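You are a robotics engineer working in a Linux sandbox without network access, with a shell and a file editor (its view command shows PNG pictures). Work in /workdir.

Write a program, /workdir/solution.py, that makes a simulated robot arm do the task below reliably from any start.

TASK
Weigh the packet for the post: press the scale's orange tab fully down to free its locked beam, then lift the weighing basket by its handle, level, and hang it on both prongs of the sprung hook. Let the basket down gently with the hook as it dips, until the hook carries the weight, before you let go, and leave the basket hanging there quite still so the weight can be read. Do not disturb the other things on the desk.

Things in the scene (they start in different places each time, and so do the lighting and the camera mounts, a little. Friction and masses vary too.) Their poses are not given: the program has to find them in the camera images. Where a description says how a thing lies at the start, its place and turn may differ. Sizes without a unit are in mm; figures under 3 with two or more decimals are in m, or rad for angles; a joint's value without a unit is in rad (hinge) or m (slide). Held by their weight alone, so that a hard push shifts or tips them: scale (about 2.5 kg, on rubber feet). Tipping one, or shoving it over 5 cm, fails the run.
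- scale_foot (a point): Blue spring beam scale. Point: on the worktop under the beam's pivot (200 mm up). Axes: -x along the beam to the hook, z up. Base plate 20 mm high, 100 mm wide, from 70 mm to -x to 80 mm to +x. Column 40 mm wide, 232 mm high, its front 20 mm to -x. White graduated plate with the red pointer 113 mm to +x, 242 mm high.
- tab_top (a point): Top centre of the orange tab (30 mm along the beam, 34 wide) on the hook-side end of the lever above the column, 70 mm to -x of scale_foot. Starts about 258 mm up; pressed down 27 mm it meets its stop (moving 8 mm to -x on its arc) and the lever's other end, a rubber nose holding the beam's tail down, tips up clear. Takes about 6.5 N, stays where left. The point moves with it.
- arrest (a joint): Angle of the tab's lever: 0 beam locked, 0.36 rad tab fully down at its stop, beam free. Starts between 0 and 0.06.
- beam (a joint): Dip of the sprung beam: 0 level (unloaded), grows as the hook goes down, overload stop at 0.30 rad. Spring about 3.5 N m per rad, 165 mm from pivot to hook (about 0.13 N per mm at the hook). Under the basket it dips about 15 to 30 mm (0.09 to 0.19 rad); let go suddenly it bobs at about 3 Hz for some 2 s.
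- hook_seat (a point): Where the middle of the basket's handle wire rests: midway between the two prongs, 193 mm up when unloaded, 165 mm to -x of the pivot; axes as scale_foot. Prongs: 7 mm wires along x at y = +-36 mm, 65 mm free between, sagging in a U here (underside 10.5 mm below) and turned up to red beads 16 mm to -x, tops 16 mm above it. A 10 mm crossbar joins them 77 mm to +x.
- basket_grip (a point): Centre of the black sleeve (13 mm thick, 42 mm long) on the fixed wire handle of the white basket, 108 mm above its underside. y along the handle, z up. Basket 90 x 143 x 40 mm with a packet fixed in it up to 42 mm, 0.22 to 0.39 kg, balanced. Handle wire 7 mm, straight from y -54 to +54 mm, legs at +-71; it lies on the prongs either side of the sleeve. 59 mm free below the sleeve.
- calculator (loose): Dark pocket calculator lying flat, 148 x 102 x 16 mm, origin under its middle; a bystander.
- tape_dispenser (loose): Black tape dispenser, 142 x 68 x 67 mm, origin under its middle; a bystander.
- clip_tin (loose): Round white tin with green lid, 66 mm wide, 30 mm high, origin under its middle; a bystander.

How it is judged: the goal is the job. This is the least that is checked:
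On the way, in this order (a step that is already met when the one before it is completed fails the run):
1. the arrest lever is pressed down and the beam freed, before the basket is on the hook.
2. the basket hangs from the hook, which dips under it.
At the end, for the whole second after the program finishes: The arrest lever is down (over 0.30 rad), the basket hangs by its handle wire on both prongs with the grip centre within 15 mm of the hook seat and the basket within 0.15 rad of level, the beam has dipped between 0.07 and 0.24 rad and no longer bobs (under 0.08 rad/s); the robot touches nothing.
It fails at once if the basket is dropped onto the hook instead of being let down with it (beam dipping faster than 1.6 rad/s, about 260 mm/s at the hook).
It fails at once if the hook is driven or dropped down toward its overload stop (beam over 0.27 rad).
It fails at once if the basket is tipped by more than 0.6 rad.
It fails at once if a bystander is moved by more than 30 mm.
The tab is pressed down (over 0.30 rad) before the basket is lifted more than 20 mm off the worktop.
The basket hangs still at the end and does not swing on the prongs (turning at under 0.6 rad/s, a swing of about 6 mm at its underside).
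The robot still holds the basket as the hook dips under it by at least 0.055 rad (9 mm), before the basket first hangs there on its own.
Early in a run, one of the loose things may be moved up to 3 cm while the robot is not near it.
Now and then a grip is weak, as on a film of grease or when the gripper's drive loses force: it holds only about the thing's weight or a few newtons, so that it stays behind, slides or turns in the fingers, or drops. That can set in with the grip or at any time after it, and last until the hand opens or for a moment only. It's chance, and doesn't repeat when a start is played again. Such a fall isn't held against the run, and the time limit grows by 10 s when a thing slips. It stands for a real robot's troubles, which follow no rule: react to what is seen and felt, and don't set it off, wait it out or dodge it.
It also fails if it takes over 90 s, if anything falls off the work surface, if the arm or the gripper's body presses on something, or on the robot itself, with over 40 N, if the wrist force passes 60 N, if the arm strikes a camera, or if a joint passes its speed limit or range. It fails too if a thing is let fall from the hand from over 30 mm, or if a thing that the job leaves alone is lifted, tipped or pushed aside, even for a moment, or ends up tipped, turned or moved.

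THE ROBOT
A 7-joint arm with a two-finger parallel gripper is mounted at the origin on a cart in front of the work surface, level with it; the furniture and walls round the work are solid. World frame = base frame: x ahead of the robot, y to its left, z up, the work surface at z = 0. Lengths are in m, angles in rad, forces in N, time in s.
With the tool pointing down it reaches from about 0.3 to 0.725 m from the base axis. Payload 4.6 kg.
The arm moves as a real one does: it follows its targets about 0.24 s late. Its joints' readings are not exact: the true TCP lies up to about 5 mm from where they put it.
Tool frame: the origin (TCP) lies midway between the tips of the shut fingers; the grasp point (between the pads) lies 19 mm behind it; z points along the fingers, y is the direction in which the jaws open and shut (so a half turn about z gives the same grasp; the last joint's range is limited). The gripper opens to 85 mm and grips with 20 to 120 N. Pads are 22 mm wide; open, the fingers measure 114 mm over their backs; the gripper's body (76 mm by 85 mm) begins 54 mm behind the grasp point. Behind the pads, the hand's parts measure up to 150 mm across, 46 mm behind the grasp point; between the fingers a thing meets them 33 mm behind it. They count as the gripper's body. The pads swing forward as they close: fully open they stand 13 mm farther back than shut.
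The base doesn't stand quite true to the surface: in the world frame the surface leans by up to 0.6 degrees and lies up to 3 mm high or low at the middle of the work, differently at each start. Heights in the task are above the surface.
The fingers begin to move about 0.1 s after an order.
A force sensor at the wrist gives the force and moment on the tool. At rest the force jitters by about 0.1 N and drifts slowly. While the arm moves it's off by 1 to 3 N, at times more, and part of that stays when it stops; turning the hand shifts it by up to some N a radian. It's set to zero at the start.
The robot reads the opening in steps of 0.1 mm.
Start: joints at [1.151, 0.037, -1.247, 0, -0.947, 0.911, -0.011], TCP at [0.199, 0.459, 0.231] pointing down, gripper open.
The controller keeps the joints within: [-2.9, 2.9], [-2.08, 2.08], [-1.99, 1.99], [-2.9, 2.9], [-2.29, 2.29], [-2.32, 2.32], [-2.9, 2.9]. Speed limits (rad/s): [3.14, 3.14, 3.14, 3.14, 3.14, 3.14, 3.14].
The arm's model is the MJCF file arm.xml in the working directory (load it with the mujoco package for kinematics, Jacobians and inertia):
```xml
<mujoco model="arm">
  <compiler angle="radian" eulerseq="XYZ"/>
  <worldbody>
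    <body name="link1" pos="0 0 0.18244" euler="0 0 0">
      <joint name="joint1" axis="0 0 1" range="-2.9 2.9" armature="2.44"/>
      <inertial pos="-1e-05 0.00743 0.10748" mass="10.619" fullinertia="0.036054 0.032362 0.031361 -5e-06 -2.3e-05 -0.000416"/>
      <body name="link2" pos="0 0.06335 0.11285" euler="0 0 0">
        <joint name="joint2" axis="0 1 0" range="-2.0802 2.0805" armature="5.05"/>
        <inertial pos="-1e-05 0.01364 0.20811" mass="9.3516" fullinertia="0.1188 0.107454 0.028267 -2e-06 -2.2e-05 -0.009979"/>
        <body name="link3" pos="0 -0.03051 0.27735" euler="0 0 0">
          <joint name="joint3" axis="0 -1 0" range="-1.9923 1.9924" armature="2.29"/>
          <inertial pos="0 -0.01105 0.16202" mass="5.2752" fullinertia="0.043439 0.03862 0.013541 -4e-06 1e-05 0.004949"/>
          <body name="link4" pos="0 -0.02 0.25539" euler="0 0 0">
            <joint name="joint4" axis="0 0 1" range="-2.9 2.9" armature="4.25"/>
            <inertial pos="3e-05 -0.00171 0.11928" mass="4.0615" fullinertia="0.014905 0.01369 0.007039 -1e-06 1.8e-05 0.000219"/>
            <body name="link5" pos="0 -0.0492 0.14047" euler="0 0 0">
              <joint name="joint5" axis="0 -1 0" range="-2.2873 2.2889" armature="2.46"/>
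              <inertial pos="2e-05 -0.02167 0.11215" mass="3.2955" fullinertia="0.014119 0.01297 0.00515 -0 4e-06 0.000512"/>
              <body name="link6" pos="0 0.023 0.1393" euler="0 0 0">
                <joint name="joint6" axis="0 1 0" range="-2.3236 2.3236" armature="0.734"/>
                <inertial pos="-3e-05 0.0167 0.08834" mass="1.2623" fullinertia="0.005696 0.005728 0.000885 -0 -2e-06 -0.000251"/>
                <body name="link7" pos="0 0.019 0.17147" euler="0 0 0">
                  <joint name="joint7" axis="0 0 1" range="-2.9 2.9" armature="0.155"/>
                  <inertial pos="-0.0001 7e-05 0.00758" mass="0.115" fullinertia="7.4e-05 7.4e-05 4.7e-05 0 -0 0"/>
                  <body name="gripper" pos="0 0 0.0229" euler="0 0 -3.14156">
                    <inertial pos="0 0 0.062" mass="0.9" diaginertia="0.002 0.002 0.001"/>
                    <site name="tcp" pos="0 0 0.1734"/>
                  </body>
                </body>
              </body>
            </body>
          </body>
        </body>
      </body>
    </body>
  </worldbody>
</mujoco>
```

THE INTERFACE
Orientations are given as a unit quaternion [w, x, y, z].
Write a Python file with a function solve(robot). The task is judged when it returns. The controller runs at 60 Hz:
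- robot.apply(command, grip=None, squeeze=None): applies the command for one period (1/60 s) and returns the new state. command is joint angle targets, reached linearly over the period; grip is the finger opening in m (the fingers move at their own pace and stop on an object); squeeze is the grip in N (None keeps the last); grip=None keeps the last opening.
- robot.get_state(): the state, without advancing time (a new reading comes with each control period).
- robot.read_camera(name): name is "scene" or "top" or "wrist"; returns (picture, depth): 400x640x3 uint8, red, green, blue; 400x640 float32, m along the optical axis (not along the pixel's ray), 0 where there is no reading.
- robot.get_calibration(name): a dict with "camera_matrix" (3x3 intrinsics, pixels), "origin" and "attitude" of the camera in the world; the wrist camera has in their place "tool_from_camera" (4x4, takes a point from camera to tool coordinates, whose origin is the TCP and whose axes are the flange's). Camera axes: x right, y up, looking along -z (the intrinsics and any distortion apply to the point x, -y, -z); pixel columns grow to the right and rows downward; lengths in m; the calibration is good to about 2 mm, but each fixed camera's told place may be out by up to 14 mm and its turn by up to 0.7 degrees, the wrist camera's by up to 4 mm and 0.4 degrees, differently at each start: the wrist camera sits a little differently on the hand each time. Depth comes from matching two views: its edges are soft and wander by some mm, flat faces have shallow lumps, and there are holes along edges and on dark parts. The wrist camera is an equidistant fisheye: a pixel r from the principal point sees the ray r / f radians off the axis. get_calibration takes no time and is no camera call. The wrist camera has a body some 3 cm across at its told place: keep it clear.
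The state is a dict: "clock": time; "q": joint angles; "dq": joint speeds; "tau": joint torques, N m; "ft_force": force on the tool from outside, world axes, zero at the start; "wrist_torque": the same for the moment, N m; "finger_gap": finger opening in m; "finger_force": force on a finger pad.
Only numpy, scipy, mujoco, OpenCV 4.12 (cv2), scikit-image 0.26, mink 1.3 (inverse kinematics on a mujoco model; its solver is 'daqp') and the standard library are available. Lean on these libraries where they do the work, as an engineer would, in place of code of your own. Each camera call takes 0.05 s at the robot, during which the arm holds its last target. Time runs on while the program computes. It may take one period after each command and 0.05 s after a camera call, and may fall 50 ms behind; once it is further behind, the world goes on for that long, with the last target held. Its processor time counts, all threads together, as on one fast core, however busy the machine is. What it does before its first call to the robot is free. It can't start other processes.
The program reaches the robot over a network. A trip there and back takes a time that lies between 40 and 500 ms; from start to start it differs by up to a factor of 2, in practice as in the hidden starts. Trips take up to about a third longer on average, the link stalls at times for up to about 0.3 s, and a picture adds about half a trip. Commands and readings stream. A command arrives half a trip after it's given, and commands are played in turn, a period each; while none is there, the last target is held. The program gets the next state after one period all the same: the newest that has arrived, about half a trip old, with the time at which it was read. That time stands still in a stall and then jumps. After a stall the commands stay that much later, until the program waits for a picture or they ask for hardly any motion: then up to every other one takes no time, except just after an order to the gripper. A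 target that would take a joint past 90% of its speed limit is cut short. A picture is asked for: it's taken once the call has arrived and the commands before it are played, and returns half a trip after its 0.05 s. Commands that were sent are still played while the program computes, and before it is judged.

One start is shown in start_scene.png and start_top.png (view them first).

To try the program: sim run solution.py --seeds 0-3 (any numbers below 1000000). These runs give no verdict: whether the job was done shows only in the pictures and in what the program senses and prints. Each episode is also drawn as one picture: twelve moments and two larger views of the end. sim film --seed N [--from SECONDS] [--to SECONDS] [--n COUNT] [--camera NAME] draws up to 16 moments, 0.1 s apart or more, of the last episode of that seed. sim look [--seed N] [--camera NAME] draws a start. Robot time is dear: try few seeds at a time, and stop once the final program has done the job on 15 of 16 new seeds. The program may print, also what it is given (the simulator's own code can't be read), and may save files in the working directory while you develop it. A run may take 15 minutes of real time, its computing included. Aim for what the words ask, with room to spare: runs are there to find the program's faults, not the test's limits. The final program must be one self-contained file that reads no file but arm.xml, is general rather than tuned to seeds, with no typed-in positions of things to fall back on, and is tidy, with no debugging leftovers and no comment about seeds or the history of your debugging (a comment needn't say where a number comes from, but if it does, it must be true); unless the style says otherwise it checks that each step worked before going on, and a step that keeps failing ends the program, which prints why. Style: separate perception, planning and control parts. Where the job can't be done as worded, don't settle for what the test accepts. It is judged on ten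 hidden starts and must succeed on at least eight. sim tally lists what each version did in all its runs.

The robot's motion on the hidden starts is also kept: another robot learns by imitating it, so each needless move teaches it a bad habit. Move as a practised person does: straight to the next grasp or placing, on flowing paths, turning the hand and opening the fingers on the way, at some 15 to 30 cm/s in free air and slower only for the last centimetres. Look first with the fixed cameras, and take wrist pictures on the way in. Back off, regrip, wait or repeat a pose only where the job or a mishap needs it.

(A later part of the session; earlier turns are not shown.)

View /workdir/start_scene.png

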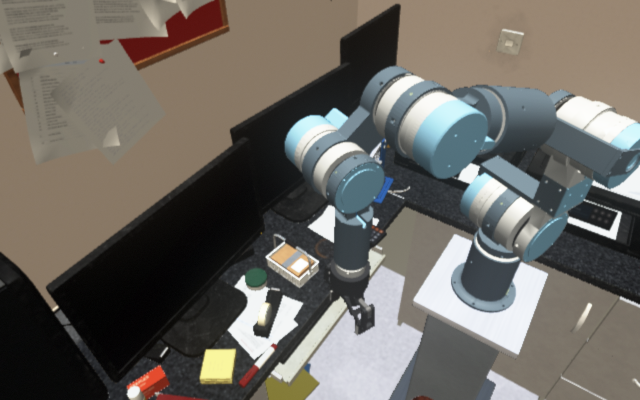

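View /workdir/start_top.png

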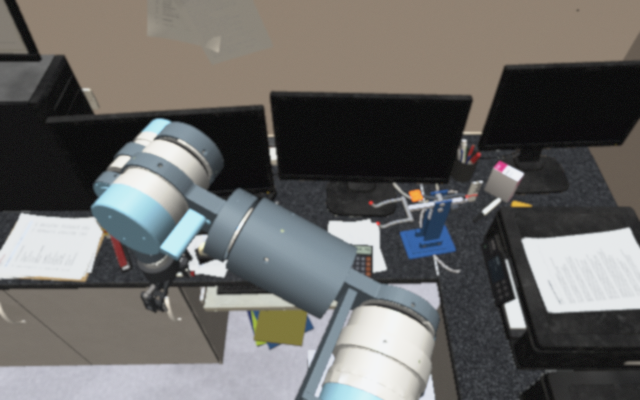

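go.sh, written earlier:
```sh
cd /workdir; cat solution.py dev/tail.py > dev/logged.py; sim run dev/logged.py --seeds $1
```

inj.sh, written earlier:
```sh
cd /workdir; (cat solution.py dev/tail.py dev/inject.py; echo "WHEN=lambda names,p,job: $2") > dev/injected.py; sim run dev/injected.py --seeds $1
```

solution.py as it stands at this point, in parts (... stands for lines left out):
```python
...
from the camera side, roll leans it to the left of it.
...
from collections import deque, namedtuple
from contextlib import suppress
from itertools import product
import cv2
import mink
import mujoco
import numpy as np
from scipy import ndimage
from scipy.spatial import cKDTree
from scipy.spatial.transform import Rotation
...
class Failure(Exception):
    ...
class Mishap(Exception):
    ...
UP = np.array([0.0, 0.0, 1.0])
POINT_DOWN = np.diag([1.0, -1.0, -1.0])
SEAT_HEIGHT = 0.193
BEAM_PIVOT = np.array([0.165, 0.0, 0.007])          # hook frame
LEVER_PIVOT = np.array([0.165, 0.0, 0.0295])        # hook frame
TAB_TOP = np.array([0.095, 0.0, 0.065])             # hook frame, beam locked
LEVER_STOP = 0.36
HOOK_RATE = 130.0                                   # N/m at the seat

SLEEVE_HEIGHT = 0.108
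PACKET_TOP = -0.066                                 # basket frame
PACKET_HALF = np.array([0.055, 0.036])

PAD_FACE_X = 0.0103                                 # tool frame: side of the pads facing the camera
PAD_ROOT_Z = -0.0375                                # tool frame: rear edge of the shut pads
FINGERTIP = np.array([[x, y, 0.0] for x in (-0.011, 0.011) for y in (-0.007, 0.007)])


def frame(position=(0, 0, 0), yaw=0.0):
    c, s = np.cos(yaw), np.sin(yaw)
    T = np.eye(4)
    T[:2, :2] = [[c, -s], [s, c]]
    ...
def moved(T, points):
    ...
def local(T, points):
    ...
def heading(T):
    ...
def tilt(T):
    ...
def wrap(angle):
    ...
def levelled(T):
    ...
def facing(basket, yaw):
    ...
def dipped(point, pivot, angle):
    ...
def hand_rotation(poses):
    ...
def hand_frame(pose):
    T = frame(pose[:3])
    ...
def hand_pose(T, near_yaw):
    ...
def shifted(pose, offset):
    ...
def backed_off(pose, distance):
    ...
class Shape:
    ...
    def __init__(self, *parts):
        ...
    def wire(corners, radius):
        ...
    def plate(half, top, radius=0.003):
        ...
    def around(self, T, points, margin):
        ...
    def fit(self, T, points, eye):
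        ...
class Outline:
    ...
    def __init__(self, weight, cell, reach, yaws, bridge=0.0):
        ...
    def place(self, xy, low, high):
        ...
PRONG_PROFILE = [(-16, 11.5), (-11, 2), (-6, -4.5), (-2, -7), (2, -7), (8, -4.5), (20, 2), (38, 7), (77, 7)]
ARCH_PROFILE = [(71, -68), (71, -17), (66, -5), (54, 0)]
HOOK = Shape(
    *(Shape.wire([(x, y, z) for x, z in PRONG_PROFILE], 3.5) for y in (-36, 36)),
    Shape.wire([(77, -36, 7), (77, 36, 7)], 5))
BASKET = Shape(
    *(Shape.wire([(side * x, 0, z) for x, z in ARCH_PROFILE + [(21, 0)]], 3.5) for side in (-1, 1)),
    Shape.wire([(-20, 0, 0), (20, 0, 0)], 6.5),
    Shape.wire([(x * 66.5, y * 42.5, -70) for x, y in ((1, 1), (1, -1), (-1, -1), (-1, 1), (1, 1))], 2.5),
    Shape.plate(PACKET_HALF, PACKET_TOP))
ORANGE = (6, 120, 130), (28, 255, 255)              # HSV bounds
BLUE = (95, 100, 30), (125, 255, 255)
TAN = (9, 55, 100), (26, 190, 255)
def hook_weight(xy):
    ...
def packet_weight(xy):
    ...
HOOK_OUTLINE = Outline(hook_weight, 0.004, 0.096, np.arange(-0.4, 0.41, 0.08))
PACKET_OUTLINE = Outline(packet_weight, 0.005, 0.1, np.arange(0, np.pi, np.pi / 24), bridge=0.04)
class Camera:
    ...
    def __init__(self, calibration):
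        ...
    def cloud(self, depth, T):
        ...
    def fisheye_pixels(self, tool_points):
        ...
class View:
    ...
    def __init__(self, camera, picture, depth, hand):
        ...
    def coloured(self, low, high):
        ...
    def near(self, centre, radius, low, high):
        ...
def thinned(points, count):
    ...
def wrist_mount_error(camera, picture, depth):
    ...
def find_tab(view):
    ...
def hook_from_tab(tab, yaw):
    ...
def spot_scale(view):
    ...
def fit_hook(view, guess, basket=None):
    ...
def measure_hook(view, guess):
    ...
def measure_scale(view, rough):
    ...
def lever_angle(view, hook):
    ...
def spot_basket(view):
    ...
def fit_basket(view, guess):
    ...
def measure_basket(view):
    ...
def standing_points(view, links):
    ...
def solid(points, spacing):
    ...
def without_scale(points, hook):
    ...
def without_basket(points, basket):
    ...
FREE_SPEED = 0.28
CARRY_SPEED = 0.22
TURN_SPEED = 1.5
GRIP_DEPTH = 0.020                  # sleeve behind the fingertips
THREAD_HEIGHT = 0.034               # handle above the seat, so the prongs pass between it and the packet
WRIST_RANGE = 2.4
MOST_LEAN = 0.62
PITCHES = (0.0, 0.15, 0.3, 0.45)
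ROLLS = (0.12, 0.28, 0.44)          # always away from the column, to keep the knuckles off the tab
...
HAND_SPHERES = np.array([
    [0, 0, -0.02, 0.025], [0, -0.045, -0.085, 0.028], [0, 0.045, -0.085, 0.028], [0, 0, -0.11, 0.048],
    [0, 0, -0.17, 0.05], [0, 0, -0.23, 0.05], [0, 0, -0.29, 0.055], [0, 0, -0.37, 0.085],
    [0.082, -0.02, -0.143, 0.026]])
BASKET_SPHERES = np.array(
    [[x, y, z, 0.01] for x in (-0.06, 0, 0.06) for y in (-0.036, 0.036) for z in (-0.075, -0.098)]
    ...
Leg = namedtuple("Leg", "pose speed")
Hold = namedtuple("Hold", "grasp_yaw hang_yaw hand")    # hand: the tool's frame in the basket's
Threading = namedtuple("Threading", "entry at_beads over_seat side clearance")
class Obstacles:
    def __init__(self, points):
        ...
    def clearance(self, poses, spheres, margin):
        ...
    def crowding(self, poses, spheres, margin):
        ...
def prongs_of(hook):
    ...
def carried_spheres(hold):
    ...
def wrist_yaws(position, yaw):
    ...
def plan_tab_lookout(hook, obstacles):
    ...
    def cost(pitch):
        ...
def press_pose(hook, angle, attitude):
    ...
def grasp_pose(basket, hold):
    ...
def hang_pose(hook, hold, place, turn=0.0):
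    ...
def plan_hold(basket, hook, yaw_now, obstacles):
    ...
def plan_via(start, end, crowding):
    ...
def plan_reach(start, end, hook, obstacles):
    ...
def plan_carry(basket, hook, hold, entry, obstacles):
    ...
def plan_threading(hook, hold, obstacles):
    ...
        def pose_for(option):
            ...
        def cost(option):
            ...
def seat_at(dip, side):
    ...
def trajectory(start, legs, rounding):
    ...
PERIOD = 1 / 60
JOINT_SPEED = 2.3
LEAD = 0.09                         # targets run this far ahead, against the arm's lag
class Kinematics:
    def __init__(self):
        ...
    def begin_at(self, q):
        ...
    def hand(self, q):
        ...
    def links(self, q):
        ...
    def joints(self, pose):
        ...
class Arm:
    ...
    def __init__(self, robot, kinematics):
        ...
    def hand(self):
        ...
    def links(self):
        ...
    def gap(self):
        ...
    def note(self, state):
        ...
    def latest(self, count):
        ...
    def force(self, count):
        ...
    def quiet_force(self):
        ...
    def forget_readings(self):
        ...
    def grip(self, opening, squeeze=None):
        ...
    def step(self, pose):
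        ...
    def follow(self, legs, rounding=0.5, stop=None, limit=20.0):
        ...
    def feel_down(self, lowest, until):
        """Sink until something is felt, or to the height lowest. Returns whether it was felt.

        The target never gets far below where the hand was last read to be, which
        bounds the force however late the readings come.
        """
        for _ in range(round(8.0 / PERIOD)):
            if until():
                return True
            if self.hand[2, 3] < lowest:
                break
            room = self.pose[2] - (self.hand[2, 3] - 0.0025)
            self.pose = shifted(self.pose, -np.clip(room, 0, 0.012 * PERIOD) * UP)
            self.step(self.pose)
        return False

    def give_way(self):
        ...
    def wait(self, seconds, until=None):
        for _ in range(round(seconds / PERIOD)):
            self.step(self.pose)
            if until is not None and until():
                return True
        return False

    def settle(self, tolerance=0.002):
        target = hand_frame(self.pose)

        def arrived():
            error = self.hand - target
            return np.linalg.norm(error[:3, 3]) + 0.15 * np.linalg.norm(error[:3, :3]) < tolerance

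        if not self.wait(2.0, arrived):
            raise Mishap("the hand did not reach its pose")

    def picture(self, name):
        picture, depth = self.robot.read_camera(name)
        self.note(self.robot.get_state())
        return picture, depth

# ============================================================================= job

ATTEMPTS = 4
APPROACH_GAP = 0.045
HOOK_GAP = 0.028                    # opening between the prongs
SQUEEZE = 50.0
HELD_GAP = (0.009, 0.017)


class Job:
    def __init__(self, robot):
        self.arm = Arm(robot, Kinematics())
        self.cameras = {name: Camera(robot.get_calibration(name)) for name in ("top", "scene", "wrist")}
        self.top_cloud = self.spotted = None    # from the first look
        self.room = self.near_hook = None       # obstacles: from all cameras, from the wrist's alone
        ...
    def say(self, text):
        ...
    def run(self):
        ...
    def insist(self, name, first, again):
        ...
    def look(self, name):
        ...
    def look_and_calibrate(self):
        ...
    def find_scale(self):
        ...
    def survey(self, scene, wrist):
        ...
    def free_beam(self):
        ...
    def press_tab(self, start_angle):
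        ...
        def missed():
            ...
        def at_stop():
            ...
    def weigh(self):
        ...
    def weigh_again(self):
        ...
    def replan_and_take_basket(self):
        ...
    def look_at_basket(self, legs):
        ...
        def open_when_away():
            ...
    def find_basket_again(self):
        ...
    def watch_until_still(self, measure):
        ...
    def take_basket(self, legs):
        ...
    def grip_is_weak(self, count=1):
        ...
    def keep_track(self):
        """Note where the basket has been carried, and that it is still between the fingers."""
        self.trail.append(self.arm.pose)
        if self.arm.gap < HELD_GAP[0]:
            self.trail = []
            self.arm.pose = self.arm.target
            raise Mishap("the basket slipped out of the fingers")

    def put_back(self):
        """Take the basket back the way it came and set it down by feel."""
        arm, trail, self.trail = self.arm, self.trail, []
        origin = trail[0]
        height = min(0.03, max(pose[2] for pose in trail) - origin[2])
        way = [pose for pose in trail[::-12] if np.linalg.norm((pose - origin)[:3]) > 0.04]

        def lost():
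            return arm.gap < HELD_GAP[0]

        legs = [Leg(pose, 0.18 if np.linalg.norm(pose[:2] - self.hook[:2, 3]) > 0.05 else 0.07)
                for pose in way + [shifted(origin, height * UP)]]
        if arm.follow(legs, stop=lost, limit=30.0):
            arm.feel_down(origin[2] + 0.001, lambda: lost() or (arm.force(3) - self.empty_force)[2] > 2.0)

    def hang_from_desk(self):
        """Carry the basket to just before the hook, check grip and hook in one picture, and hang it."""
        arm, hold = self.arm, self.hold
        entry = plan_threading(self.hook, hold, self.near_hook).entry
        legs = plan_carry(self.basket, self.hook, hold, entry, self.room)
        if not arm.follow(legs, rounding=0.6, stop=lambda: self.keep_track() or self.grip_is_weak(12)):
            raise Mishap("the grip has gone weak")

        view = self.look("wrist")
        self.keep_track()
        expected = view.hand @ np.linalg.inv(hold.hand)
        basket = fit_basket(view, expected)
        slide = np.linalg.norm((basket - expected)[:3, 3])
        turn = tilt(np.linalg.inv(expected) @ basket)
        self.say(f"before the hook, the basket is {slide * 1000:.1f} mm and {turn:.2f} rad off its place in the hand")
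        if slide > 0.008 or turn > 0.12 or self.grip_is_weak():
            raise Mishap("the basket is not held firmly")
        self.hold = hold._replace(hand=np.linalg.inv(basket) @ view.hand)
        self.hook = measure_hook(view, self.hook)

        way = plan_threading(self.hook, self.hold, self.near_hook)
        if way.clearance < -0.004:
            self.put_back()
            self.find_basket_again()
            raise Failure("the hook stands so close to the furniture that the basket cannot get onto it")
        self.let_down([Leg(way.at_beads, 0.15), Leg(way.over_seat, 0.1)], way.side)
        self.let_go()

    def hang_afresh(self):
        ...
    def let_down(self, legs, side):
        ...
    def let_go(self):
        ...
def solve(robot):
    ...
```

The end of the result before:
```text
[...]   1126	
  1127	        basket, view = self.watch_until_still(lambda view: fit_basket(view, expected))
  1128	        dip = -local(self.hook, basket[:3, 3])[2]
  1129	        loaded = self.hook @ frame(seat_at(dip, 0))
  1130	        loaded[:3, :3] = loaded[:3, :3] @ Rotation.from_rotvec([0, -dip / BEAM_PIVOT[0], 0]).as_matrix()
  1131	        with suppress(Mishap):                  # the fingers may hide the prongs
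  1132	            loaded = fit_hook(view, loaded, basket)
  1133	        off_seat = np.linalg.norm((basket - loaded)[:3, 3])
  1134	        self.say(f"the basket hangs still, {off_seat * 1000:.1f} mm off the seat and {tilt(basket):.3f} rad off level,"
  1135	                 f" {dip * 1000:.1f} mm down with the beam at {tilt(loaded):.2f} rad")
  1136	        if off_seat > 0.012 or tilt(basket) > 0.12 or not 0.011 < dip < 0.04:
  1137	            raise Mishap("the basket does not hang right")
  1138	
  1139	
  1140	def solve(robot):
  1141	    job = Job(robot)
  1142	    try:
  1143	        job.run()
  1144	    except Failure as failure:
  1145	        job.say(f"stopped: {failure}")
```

```bash
cd /workdir && sed -n 295,328p solution.py; cat dev/t11.py dev/util.py dev/go.sh dev/inj.sh; ls dev data | head -100; sim tally | tail -40
```

View /workdir/pics/part_4_2000.png

View /workdir/pics/part_5_2000.png

```text


def wrist_mount_error(camera, picture, depth):
    """Where the shut pads appear in the tool frame, less where they really are."""
    tool = camera.cloud(depth, camera.mount)
    face = (cv2.inRange(tool, (-0.005, -0.005, -0.030), (0.025, 0.005, -0.012)) > 0) & (depth > 0)
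    if face.sum() < 50:
        raise Mishap("the finger pads are not in the wrist picture")
    x = float(np.median(tool[face][:, 0]))
    y, z = np.arange(-0.02, 0.02, 0.0002), np.arange(-0.05, -0.012, 0.0002)
    grid = np.dstack([np.full((len(z), len(y)), x), *np.meshgrid(y, z)])
    grey = cv2.remap(picture.mean(2, dtype=np.float32), *camera.fisheye_pixels(grid), cv2.INTER_LINEAR)

    # Across the fingers: two light pads with a dark seam between them.
    across = grey[z > -0.028].mean(0)
    centres = y[np.abs(y) < 0.008]
    off = np.abs(y - centres[:, None])
    pads, seam = (off > 0.0016) & (off < 0.006), off < 0.0013
    best = np.argmax(pads @ across / pads.sum(1) - seam @ across / seam.sum(1))

    # Along them: the pads' sides end where their lit rear faces begin.
    along = grey[:, (off[best] > 0.002) & (off[best] < 0.0045)].mean(1)
    edge = ndimage.gaussian_filter1d(along, 2, order=1)
    root = z[np.argmin(np.where(np.abs(z - PAD_ROOT_Z) < 0.007, edge, np.inf))]
    return np.array([x - PAD_FACE_X, centres[best], root - PAD_ROOT_Z])


def find_tab(view):
    """The points of the largest orange patch at the tab's height within the arm's reach."""
    mask = view.coloured(*ORANGE) & view.near((0, 0), 0.75, 0.21, 0.30)
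    count, labels, stats, _ = cv2.connectedComponentsWithStats(mask.astype(np.uint8))
    if count < 2 or stats[1:, cv2.CC_STAT_AREA].max() < 15:
        raise Mishap("the orange tab is not in sight")
    return view.points[labels == 1 + np.argmax(stats[1:, cv2.CC_STAT_AREA])].astype(float)
exec(open('t7.py').read().split("for f in")[0])
for f in sorted(glob.glob('data/run_*'),key=os.path.getmtime):
    log,pics=pickle.load(open(f,'rb'))
    cams={p[0]:S.Camera(p[1]) for p in pics[:3]}
    V=lambda j:S.View(cams[pics[j][0]],pics[j][2],pics[j][3],fk(pics[j][5]['q']))
    e=S.wrist_mount_error(cams['wrist'],*pics[2][2:4]);cams['wrist'].mount[:3,3]-=e;v=V(2)
    h,a=S.measure_scale(v,S.spot_scale(V(0)));tab=np.median(S.find_tab(v),0);p=S.hand_pose(v.hand,0)
    t=np.array([l[2]['clock'] for l in log]);F=np.array([l[2]['ft_force'][2] for l in log]);z=np.array([fk(l[2]['q'])[2,3] for l in log]);m=t>pics[2][5]['clock']
    i=np.argmax(m&(F>4));j=np.argmax(m&(F>12.3)&(z<z[i]-.015))
    print(f[9:15],e*1e3,'pitch %.2f ang %.3f tab-hook %.1f  touch-pred %.1f  stop-pred %.1f'%(p[4],a,(tab[2]-h[2,3])*1e3,(z[i]-S.press_pose(h,a,p[3:])[2])*1e3,(z[j]-S.press_pose(h,.36,p[3:])[2])*1e3))
save('s',cv2.resize(pics[2][2][150:350,220:480],None,fx=4,fy=4))
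import pickle,glob,cv2,numpy as np
from scipy.spatial.transform import Rotation as Ro
def cloud(c,dep):
    K=c['camera_matrix']; v,u=np.mgrid[:400,:640]
    P=np.stack([(u-K[0,2])/K[0,0]*dep,-(v-K[1,2])/K[1,1]*dep,-dep],-1)
    return P@Ro.from_quat(c['attitude'],scalar_first=True).as_matrix().T+c['origin']
def ortho(P,img,ok,x0=0.2,x1=0.9,y0=-0.5,y1=0.7,s=0.002,r=1):
    H=int((x1-x0)/s);W=int((y1-y0)/s); o=np.zeros((H,W,3),np.uint8); h=np.zeros((H,W),np.float32)
    p=P[ok];c=img[ok];i=np.argsort(p[:,2]);p=p[i];c=c[i]
    a=((x1-p[:,0])/s).astype(int);b=((y1-p[:,1])/s).astype(int);m=(a>=0)&(a<H-r)&(b>=0)&(b<W-r)
    for da in range(r+1):
      for db in range(r+1): o[a[m]+da,b[m]+db]=c[m];h[a[m]+da,b[m]+db]=p[m,2]+.02
    return o,cv2.applyColorMap(np.clip(h/0.35*255,0,255).astype(np.uint8),cv2.COLORMAP_TURBO)[...,::-1]
def save(n,im): cv2.imwrite('/workdir/pics/'+n+'.png',np.ascontiguousarray(im[...,::-1]))
import mujoco
_m=mujoco.MjModel.from_xml_path('/workdir/arm.xml');_d=mujoco.MjData(_m)
def fk(q):
    _d.qpos[:]=q;mujoco.mj_kinematics(_m,_d);T=np.eye(4);T[:3,3]=_d.site_xpos[0];T[:3,:3]=_d.site_xmat[0].reshape(3,3);return T
def wray(c,u,v):
    K=c['camera_matrix'];a=(u-K[0,2])/K[0,0];b=(v-K[1,2])/K[1,1];r=np.hypot(a,b)+1e-9;t=np.tan(r)/r
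    return np.stack([a*t,-b*t,-np.ones_like(a)],-1)
def wcloud(c,dep,T=np.eye(4)):
    v,u=np.mgrid[:400,:640];M=T@c['tool_from_camera'];return (wray(c,u,v)*dep[...,None])@M[:3,:3].T+M[:3,3]
def scat(p,col,ax,lim,s=4000):
    W=int((lim[1]-lim[0])*s);H=int((lim[3]-lim[2])*s);o=np.full((H,W,3),(60,90,70),np.uint8)
    for g in np.arange(-1,1,.01):
        k=(255,255,255) if abs(g)<1e-6 else (90,120,100)
        cv2.line(o,(int((g-lim[0])*s),0),(int((g-lim[0])*s),H),k);cv2.line(o,(0,int((lim[3]-g)*s)),(W,int((lim[3]-g)*s)),k)
    for a,c in zip(p,col): cv2.circle(o,(int((a[ax[0]]-lim[0])*s),int((lim[3]-a[ax[1]])*s)),1,tuple(map(int,c)),-1)
    return o
cd /workdir; cat solution.py dev/tail.py > dev/logged.py; sim run dev/logged.py --seeds $1
cd /workdir; (cat solution.py dev/tail.py dev/inject.py; echo "WHEN=lambda names,p,job: $2") > dev/injected.py; sim run dev/injected.py --seeds $1
data:
eye_0.421.pkl
eye_0.459.pkl
eye_0.546.pkl
run_0.2750.pkl
run_0.2797.pkl
run_0.2800.pkl
run_0.2803.pkl
run_0.2837.pkl
run_0.2867.pkl
run_0.2950.pkl
run_0.2962.pkl
run_0.2973.pkl
run_0.2977.pkl
run_0.2993.pkl
run_0.3065.pkl
run_0.3071.pkl
run_0.3090.pkl
run_0.3107.pkl
run_0.3198.pkl
scout_0.444.pkl
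scout_0.475.pkl
scout_0.537.pkl
start_0_37480.pkl
start_1_37499.pkl
start_2_37562.pkl
start_3_38597.pkl
start_4_45116.pkl
start_5_45218.pkl

dev:
eye.py
go.sh
grab.py
inj.sh
inject.py
injected.py
logged.py
looks
mc.py
plot.py
scout.py
t1.py
t10.py
t11.py
t12.py
t2.py
t3.py
t4.py
t5.py
t6.py
t7.py
t8.py
t9.py
tail.py
util.py
v1.py
v2.py
v3.py
v4.py
v5.py
v6.py
v7.py
v8.py
v9.py
versions 1-2: 9 runs
version 3, dev/eye.py: 3 runs, on seeds 3-5; peak wrist force 35 N, highest fall 0 mm, largest shift of a thing to be left alone 0 mm
version 4, dev/logged.py: 3 runs, on seeds 0-2; peak wrist force 24 N, highest fall 0 mm, largest shift of a thing to be left alone 0 mm
version 5, dev/logged.py: 4 runs, on seeds 2-5; peak wrist force 41 N, highest fall 12 mm, largest shift of a thing to be left alone 0 mm
version 6, dev/injected.py: 1 runs, on seeds 6; peak wrist force 27 N, highest fall 64 mm, largest shift of a thing to be left alone 7 mm
version 7, dev/injected.py: 1 runs, on seeds 7; peak wrist force 23 N, highest fall 69 mm, largest shift of a thing to be left alone 1 mm
version 8, dev/injected.py: 1 runs, on seeds 8; peak wrist force 24 N, highest fall 15 mm, largest shift of a thing to be left alone 0 mm
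version 9, dev/logged.py: 6 runs, on seeds 20-25; peak wrist force 42 N, highest fall 0 mm, largest shift of a thing to be left alone 0 mm
version 10, solution.py: 6 runs, on seeds 1000-1005; peak wrist force 24 N, highest fall 0 mm, largest shift of a thing to be left alone 0 mm
version 11, dev/logged.py: 1 runs, on seeds 1005; peak wrist force 18 N, highest fall 0 mm, largest shift of a thing to be left alone 0 mm
version 12, solution.py: 8 runs, on seeds 2000-2007; peak wrist force 24 N, highest fall 0 mm, largest shift of a thing to be left alone 0 mm
version 13, dev/logged.py: 1 runs, on seeds 2000; peak wrist force 17 N, highest fall 0 mm, largest shift of a thing to be left alone 0 mm
version 14, dev/logged.py: 3 runs, on seeds 21,25,2000; peak wrist force 60 N, highest fall 0 mm, largest shift of a thing to be left alone 0 mm
The program as it stands hasn't run.
```

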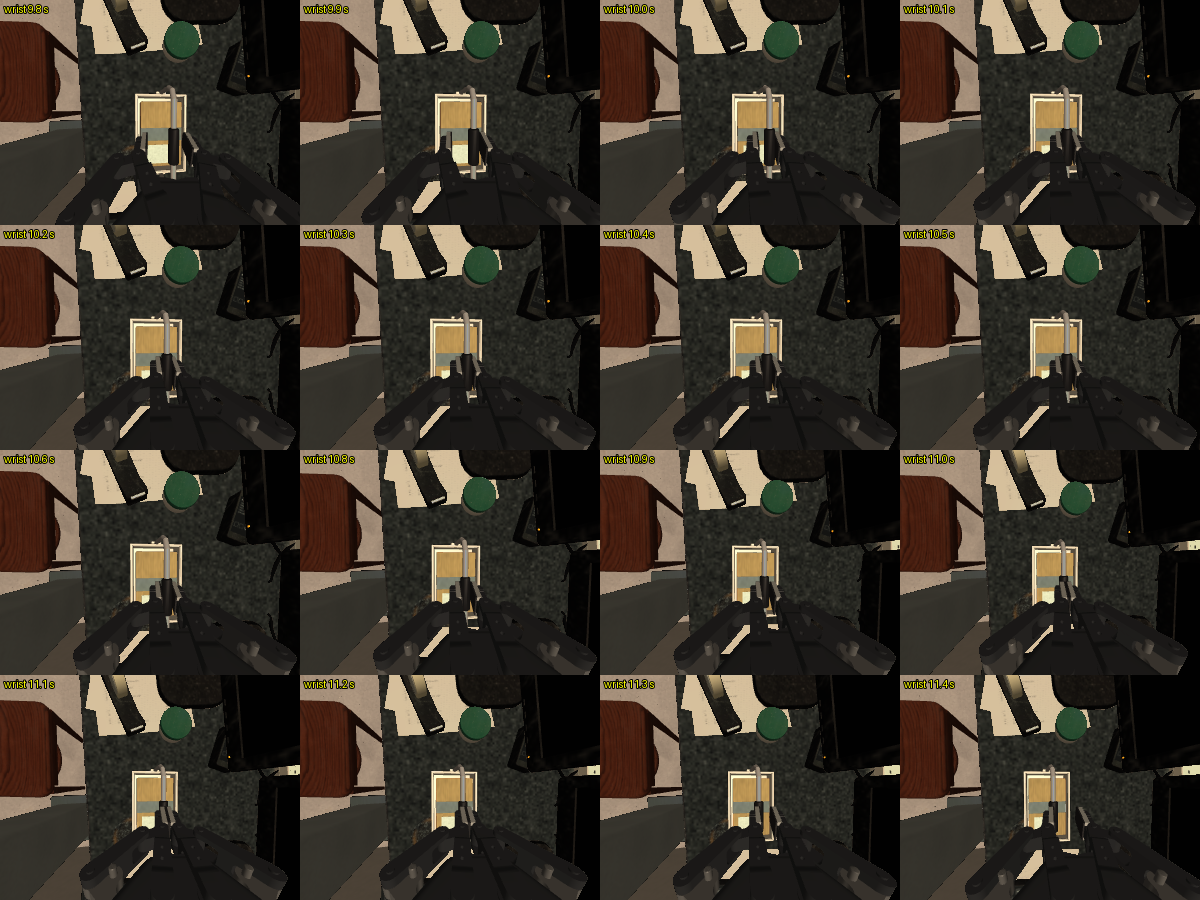

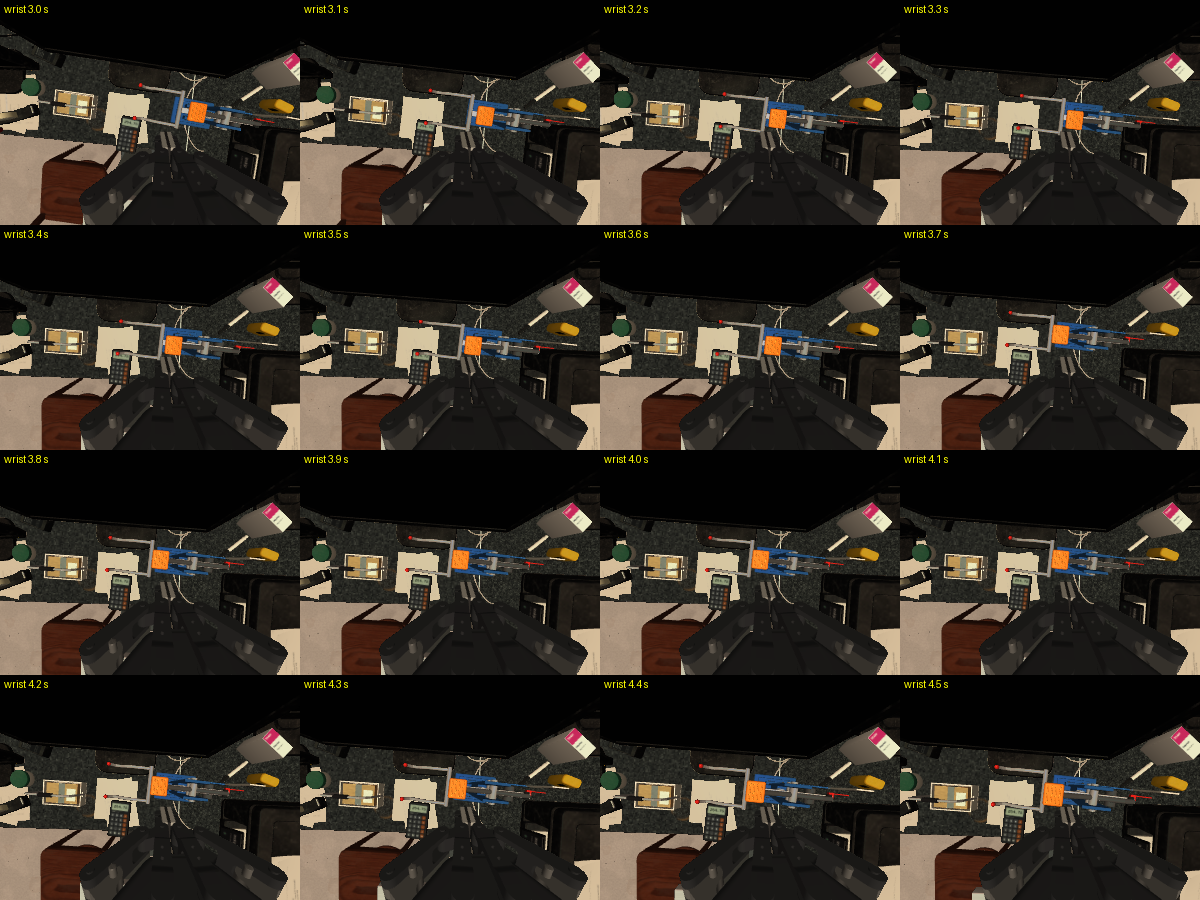

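```bash
cd /workdir/dev && head -12 t7.py; cat > t13.py <<'E'
exec(open('t7.py').read().split("for f in")[0])
tiles=[]
for f in sorted(glob.glob('data/run_*'),key=os.path.getmtime):
    log,pics=pickle.load(open(f,'rb'))
    p=[p for p in pics if p[0]=='wrist'][0]
    cam=S.Camera(p[1]);picture,depth=p[2:4]
    e=S.wrist_mount_error(cam,picture,depth);x=e[0]+S.PAD_FACE_X
    y, z = np.arange(-0.02, 0.02, 0.0002), np.arange(-0.05, 0.004, 0.0002)
    grid = np.dstack([np.full((len(z), len(y)), x), *np.meshgrid(y, z)])
    g=cv2.remap(picture, *cam.fisheye_pixels(grid), cv2.INTER_LINEAR)
    tool=cam.cloud(depth,cam.mount)
    d=cv2.remap(np.where(depth>0,tool[...,0],9).astype(np.float32), *cam.fisheye_pixels(grid), cv2.INTER_NEAREST)
    d=cv2.applyColorMap(np.clip((d-x+.01)/.02*255,0,255).astype(np.uint8),cv2.COLORMAP_JET)
    a=g.mean(2)[(z>-.028)&(z<-.012)].mean(0)
    g=np.clip(g*2.0,0,255).astype(np.uint8)
    pl=np.zeros((120,200,3),np.uint8);cv2.polylines(pl,[np.c_[np.arange(200),119-np.clip(a,0,119)].astype(np.int32)],False,(255,255,255))
    c=int((e[1]+.02)/.0002);cv2.line(pl,(c,0),(c,120),(255,0,0));cv2.putText(pl,f[9:15]+' %.1f'%(p[5]['finger_gap']*1e3),(0,12),0,.4,(0,255,0))
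    tiles.append(np.vstack([g,d,pl]));print(f,e*1e3)
tiles+= [tiles[0]*0]*(-len(tiles)%8)
save('s',np.vstack([np.hstack(tiles[i:i+8]) for i in range(0,len(tiles),8)]))
E
python t13.py
```

View /workdir/pics/s.png

```text
import sys,time;sys.path.insert(0,'..')
from util import *
import solution as S, os
os.chdir('..');np.set_printoptions(precision=1,suppress=True);rng=np.random.default_rng(0)
def jit(T,r,a):
    d=rng.normal(size=2);d*=r/np.linalg.norm(d);return T@S.frame([*d,rng.uniform(-.004,.004)],rng.uniform(-a,a))
def spread(f,ref,n=20):
    e=[];bad=0
    for _ in range(n):
        try: T=S.facing(f(),S.heading(ref));e.append([np.linalg.norm((T-ref)[:3,3])*1e3,abs(S.wrap(S.heading(T)-S.heading(ref)))*100])
        except S.Mishap as m: bad+=1;print("   ",m)
    return '%s fail%d'%(np.max(e,0),bad)
data/run_0.2800.pkl [-3.3  1.8 -0.9]
data/run_0.2803.pkl [-2.6 -2.2 -0.7]
data/run_0.2993.pkl [-4.3  1.   0.5]
data/run_0.3107.pkl [1.7 1.4 1.5]
data/run_0.2950.pkl [-0.6  0.6 -1.9]
data/run_0.2797.pkl [-0.   0.4  2.7]
data/run_0.2973.pkl [-1.1 -0.8 -0.7]
data/run_0.3065.pkl [-1.9 -1.  -1.1]
data/run_0.2867.pkl [-0.8  0.6 -1.5]
data/run_0.2837.pkl [-2.3  0.8  0.7]
data/run_0.3071.pkl [-1.3  0.6 -3.9]
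data/run_0.2977.pkl [ 2.  -2.6  1.5]
data/run_0.3198.pkl [ 2.   1.  -2.5]
data/run_0.3090.pkl [-1.  -0.4 -1.3]
data/run_0.2750.pkl [ 0.7  0.4 -1.7]
data/run_0.2962.pkl [-2.8 -2.  -0.5]
```

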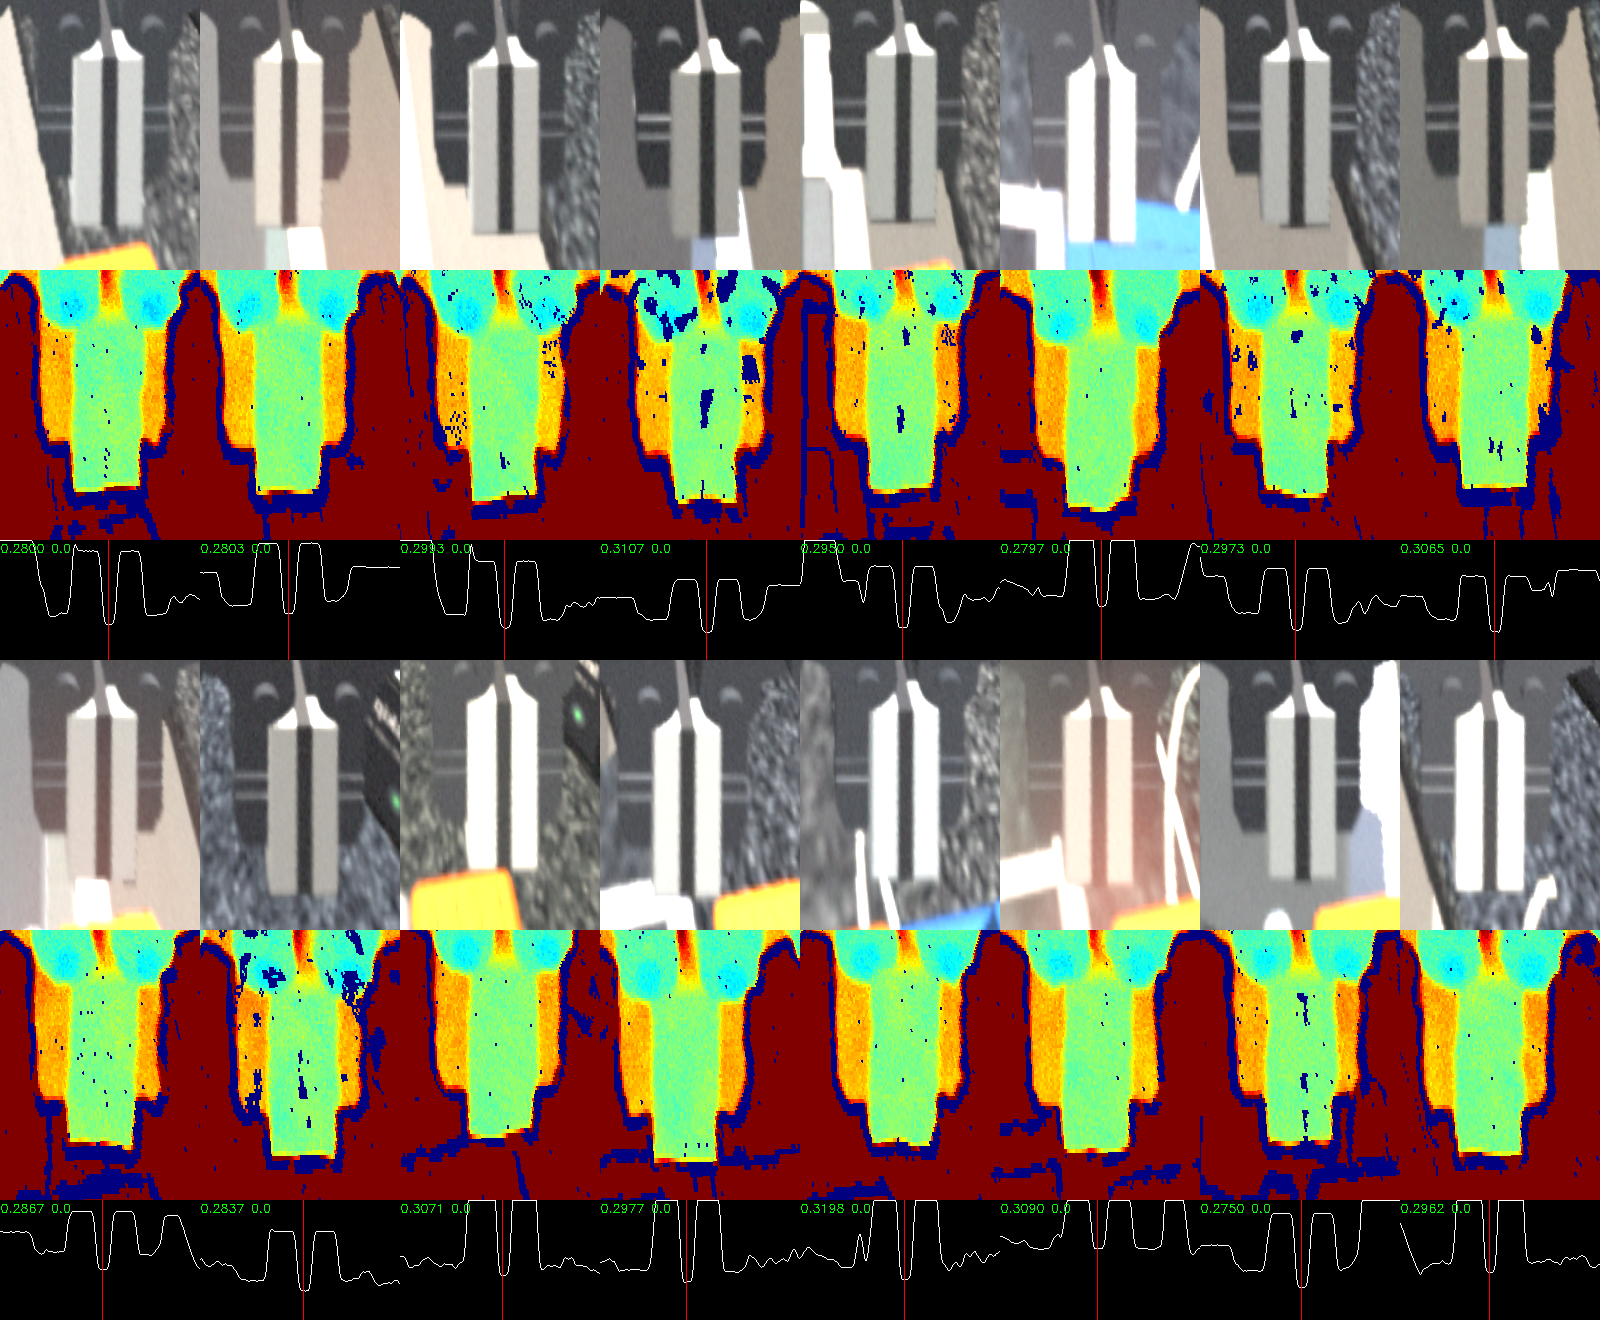

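```bash
cd /workdir && python - <<'E'
s=open('solution.py').read()
a=s.index('def wrist_mount_error');b=s.index('def find_tab')
s=s[:a]+'''def wrist_mount_error(camera, picture, depth):
    """Where the shut pads appear in the tool frame, less where they really are.

    Depth tells them from whatever lies behind; their edges in the picture then refine the place.
    """
    tool = camera.cloud(depth, camera.mount)
    pads = tool[(cv2.inRange(tool, (-0.005, -0.015, -0.028), (0.025, 0.015, 0.008)) > 0) & (depth > 0)]
    middle = pads[np.abs(pads[:, 1]) < 0.005]
    if len(middle) < 50:
        raise Mishap("the finger pads are not in the wrist picture")
    x = float(np.median(middle[middle[:, 2] < -0.012, 0]))
    face = pads[np.abs(pads[:, 0] - x) < 0.0015]
    rough_y, rough_z = np.percentile(face[:, 1], [5, 95]).mean(), np.percentile(face[:, 2], 98) + 0.006

    y, z = np.arange(-0.02, 0.02, 0.0002), np.arange(-0.05, -0.012, 0.0002)
    grid = np.dstack([np.full((len(z), len(y)), x), *np.meshgrid(y, z)])
    grey = cv2.remap(picture.mean(2, dtype=np.float32), *camera.fisheye_pixels(grid), cv2.INTER_LINEAR)

    # Across the fingers: two light pads with a dark seam between them.
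    across = grey[z > -0.028].mean(0)
    centres = y[np.abs(y - rough_y) < 0.002]
    off = np.abs(y - centres[:, None])
    light, seam = (off > 0.0016) & (off < 0.006), off < 0.0013
    best = np.argmax(light @ across / light.sum(1) - seam @ across / seam.sum(1))

    # Along them: the pads' sides end where their lit rear faces begin.
    along = grey[:, (off[best] > 0.002) & (off[best] < 0.0045)].mean(1)
    edge = ndimage.gaussian_filter1d(along, 2, order=1)
    root = z[np.argmin(np.where(np.abs(z - PAD_ROOT_Z - rough_z) < 0.007, edge, np.inf))]
    print('   rough',rough_y*1e3-centres[best]*1e3,(rough_z-root+PAD_ROOT_Z)*1e3)
    return np.array([x - PAD_FACE_X, centres[best], root - PAD_ROOT_Z])


'''+s[b:]
open('solution.py','w').write(s)
E
cd dev; python t13.py
```

```text
   rough -0.563828398659693 0.1363830097020416
data/run_0.2800.pkl [-3.3  1.8 -0.9]
   rough -0.21077169775952065 0.06482729390271114
data/run_0.2803.pkl [-2.6 -2.2 -0.7]
   rough -0.31183164007949016 -0.3484980314969188
data/run_0.2993.pkl [-4.3  1.   0.5]
   rough -0.34410874694572846 -0.3168454729019707
data/run_0.3107.pkl [1.7 1.4 1.5]
   rough -0.3343242634086552 1.263654758781263
data/run_0.2950.pkl [-0.6  0.6 -1.9]
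   rough -0.4617235898970325 0.09018469154844361
data/run_0.2797.pkl [-0.   0.4  2.7]
   rough -0.2004547191782622 -0.16290622130028798
data/run_0.2973.pkl [-1.1 -0.8 -0.7]
   rough -0.31847802549589055 -0.3934088103472455
data/run_0.3065.pkl [-1.9 -1.  -1.1]
   rough -0.36834179833518954 0.12163094803697982
data/run_0.2867.pkl [-0.7  0.6 -1.5]
   rough -0.25759463589625864 -0.1670460000633353
data/run_0.2837.pkl [-2.2  0.8  0.7]
   rough -0.2241625631226839 0.7446623533964719
data/run_0.3071.pkl [-1.3  0.6 -3.9]
   rough -0.36152182854701564 -0.20035285130134278
data/run_0.2977.pkl [ 1.9 -2.6  1.5]
   rough -0.41524537280189167 0.8748504891992261
data/run_0.3198.pkl [ 2.   1.  -2.5]
   rough -0.32928685694921056 1.0686129063368563
data/run_0.3090.pkl [-1.  -0.4 -1.3]
   rough -0.31689205635326667 0.22537503466017045
data/run_0.2750.pkl [ 0.7  0.4 -1.7]
   rough -0.2646449739112362 0.21385626122363138
data/run_0.2962.pkl [-2.8 -2.  -0.5]
```

```bash
cd /workdir && python - <<'E'
s=open('solution.py').read()
def rep(a,b):
    global s
    assert s.count(a)==1,a
    s=s.replace(a,b)
rep("    print('   rough',rough_y*1e3-centres[best]*1e3,(rough_z-root+PAD_ROOT_Z)*1e3)\n","")
rep("np.percentile(face[:, 2], 98) + 0.006","np.percentile(face[:, 2], 98) - PAD_END_Z")
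rep("np.abs(y - rough_y) < 0.002]","np.abs(y - rough_y) < 0.0015]")
rep("np.abs(z - PAD_ROOT_Z - rough_z) < 0.007","np.abs(z - PAD_ROOT_Z - rough_z) < 0.002")
rep("FINGERTIP = ","PAD_END_Z = -0.006                                  # tool frame: where their depth readings end\nFINGERTIP = ")
a=s.index("    def put_back");b=s.index("    def hang_from_desk")
s=s[:a]+'''    def put_back(self):
        """Take the basket back the way it came and set it down.

        Only by feel does the hand go so low that it could strike the handle of a basket it has lost.
        """
        arm, trail = self.arm, np.array(self.trail)
        origin = trail[0]

        def lost():
            return arm.gap < HELD_GAP[0]

        arm.wait(1.0, lambda: lost() or arm.has_arrived())
        here = np.argmin(np.linalg.norm((trail - arm.pose)[:, :3], axis=1))
        way = np.array([pose for pose in trail[here::-12] if np.linalg.norm((pose - origin)[:3]) > 0.04] + [origin])
        way[:, 2] = np.maximum(way[:, 2], min(origin[2] + TIPS_CLEAR, arm.pose[2]))
        legs = [Leg(pose, 0.18 if np.linalg.norm(pose[:2] - self.hook[:2, 3]) > 0.05 else 0.07) for pose in way]
        if not lost() and arm.follow(legs, stop=lost, limit=30.0):
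            arm.feel_down(origin[2] + 0.001, lambda: lost() or (arm.force(3) - self.empty_force)[2] > 2.0)
        self.trail = []

'''+s[b:]
rep('''    def settle(self, tolerance=0.002):
        target = hand_frame(self.pose)

        def arrived():
            error = self.hand - target
            return np.linalg.norm(error[:3, 3]) + 0.15 * np.linalg.norm(error[:3, :3]) < tolerance

        if not self.wait(2.0, arrived):
''','''    def has_arrived(self):
        error = self.hand - hand_frame(self.pose)
        return np.linalg.norm(error[:3, 3]) + 0.15 * np.linalg.norm(error[:3, :3]) < 0.002

    def settle(self):
        if not self.wait(2.0, self.has_arrived):
''')
rep("for _ in range(round(8.0 / PERIOD)):","for _ in range(round(15.0 / PERIOD)):")
rep("HELD_GAP = (0.009, 0.017)\n","HELD_GAP = (0.009, 0.017)\nTIPS_CLEAR = 0.038                  # rise from the grasp that takes the shut fingertips above the sleeve\n")
open('solution.py','w').write(s)
E
grep -n "settle(" solution.py; cd dev; python t13.py | head -20; cat inject.py
cat > t14.py <<'E'
exec(open('t7.py').read().split("for f in")[0])
P=[];C=[]
for f in sorted(glob.glob('data/run_*'),key=os.path.getmtime)[::2]:
    log,pics=pickle.load(open(f,'rb'))
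    cams={p[0]:S.Camera(p[1]) for p in pics[:3]}
    V=lambda j:S.View(cams[pics[j][0]],pics[j][2],pics[j][3],fk(pics[j][5]['q']))
    e=S.wrist_mount_error(cams['wrist'],*pics[2][2:4]);cams['wrist'].mount[:3,3]-=e;v=V(2)
    h,a=S.measure_scale(v,S.spot_scale(V(0)))
    m=v.valid&v.smooth;p=S.local(h,v.points[m]);c=pics[2][2][m];k=(abs(p[:,1])<.045)&(p[:,0]>.03)&(p[:,0]<.26)&(p[:,2]>-.03)&(p[:,2]<.1)
    P.append(p[k]);C.append(c[k])
P=np.vstack(P);C=np.vstack(C);i=np.argsort(P[:,2])
save('s',np.vstack([scat(P,C,(0,2),(.03,.26,-.03,.1),5000),scat(P[i],C[i],(0,1),(.03,.26,-.05,.05),5000)]))
E
python t14.py
```

View /workdir/pics/s.png

```text
822:    def settle(self):
872:            self.arm.settle()
878:        self.arm.settle()
data/run_0.2800.pkl [-3.3  1.8 -0.9]
data/run_0.2803.pkl [-2.6 -2.2 -0.7]
data/run_0.2993.pkl [-4.3  1.   0.5]
data/run_0.3107.pkl [1.7 1.4 1.5]
data/run_0.2950.pkl [-0.6  0.6 -1.9]
data/run_0.2797.pkl [-0.   0.4  2.7]
data/run_0.2973.pkl [-1.1 -0.8 -0.7]
data/run_0.3065.pkl [-1.9 -1.  -1.1]
data/run_0.2867.pkl [-0.7  0.6 -1.5]
data/run_0.2837.pkl [-2.2  0.8  0.7]
data/run_0.3071.pkl [-1.3  0.6 -3.9]
data/run_0.2977.pkl [ 1.9 -2.6  1.5]
data/run_0.3198.pkl [ 2.   1.  -2.5]
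data/run_0.3090.pkl [-1.  -0.4 -1.3]
data/run_0.2750.pkl [ 0.7  0.4 -1.7]
data/run_0.2962.pkl [-2.8 -2.  -0.5]

_solve2 = solve
def solve(robot):
    """Dev only: lose the basket once at a chosen stage."""
    import sys
    st={'n':None,'held':0}
    class R:
        def __getattr__(s,k): return getattr(robot,k)
        def apply(s,c,grip=None,squeeze=None):
            f=sys._getframe();names=[];job=None
            while f:
                names.append(f.f_code.co_name)
                if f.f_code.co_name=='run' and 'self' in f.f_locals and hasattr(f.f_locals['self'],'hook'): job=f.f_locals['self']
                f=f.f_back
            if st['n'] is None and job and job.trail:
                p=local(job.hook,job.arm.hand[:3,3])
                if WHEN(names,p,job): st['n']=0;print('INJECT',job.arm.state['clock'],p.round(3))
            if st['n'] is not None:
                st['n']+=1
                if st['n']==1: grip=.016
                if st['n']==10: grip=0.
            return robot.apply(c,grip=grip,squeeze=squeeze)
    _solve2(R())
```

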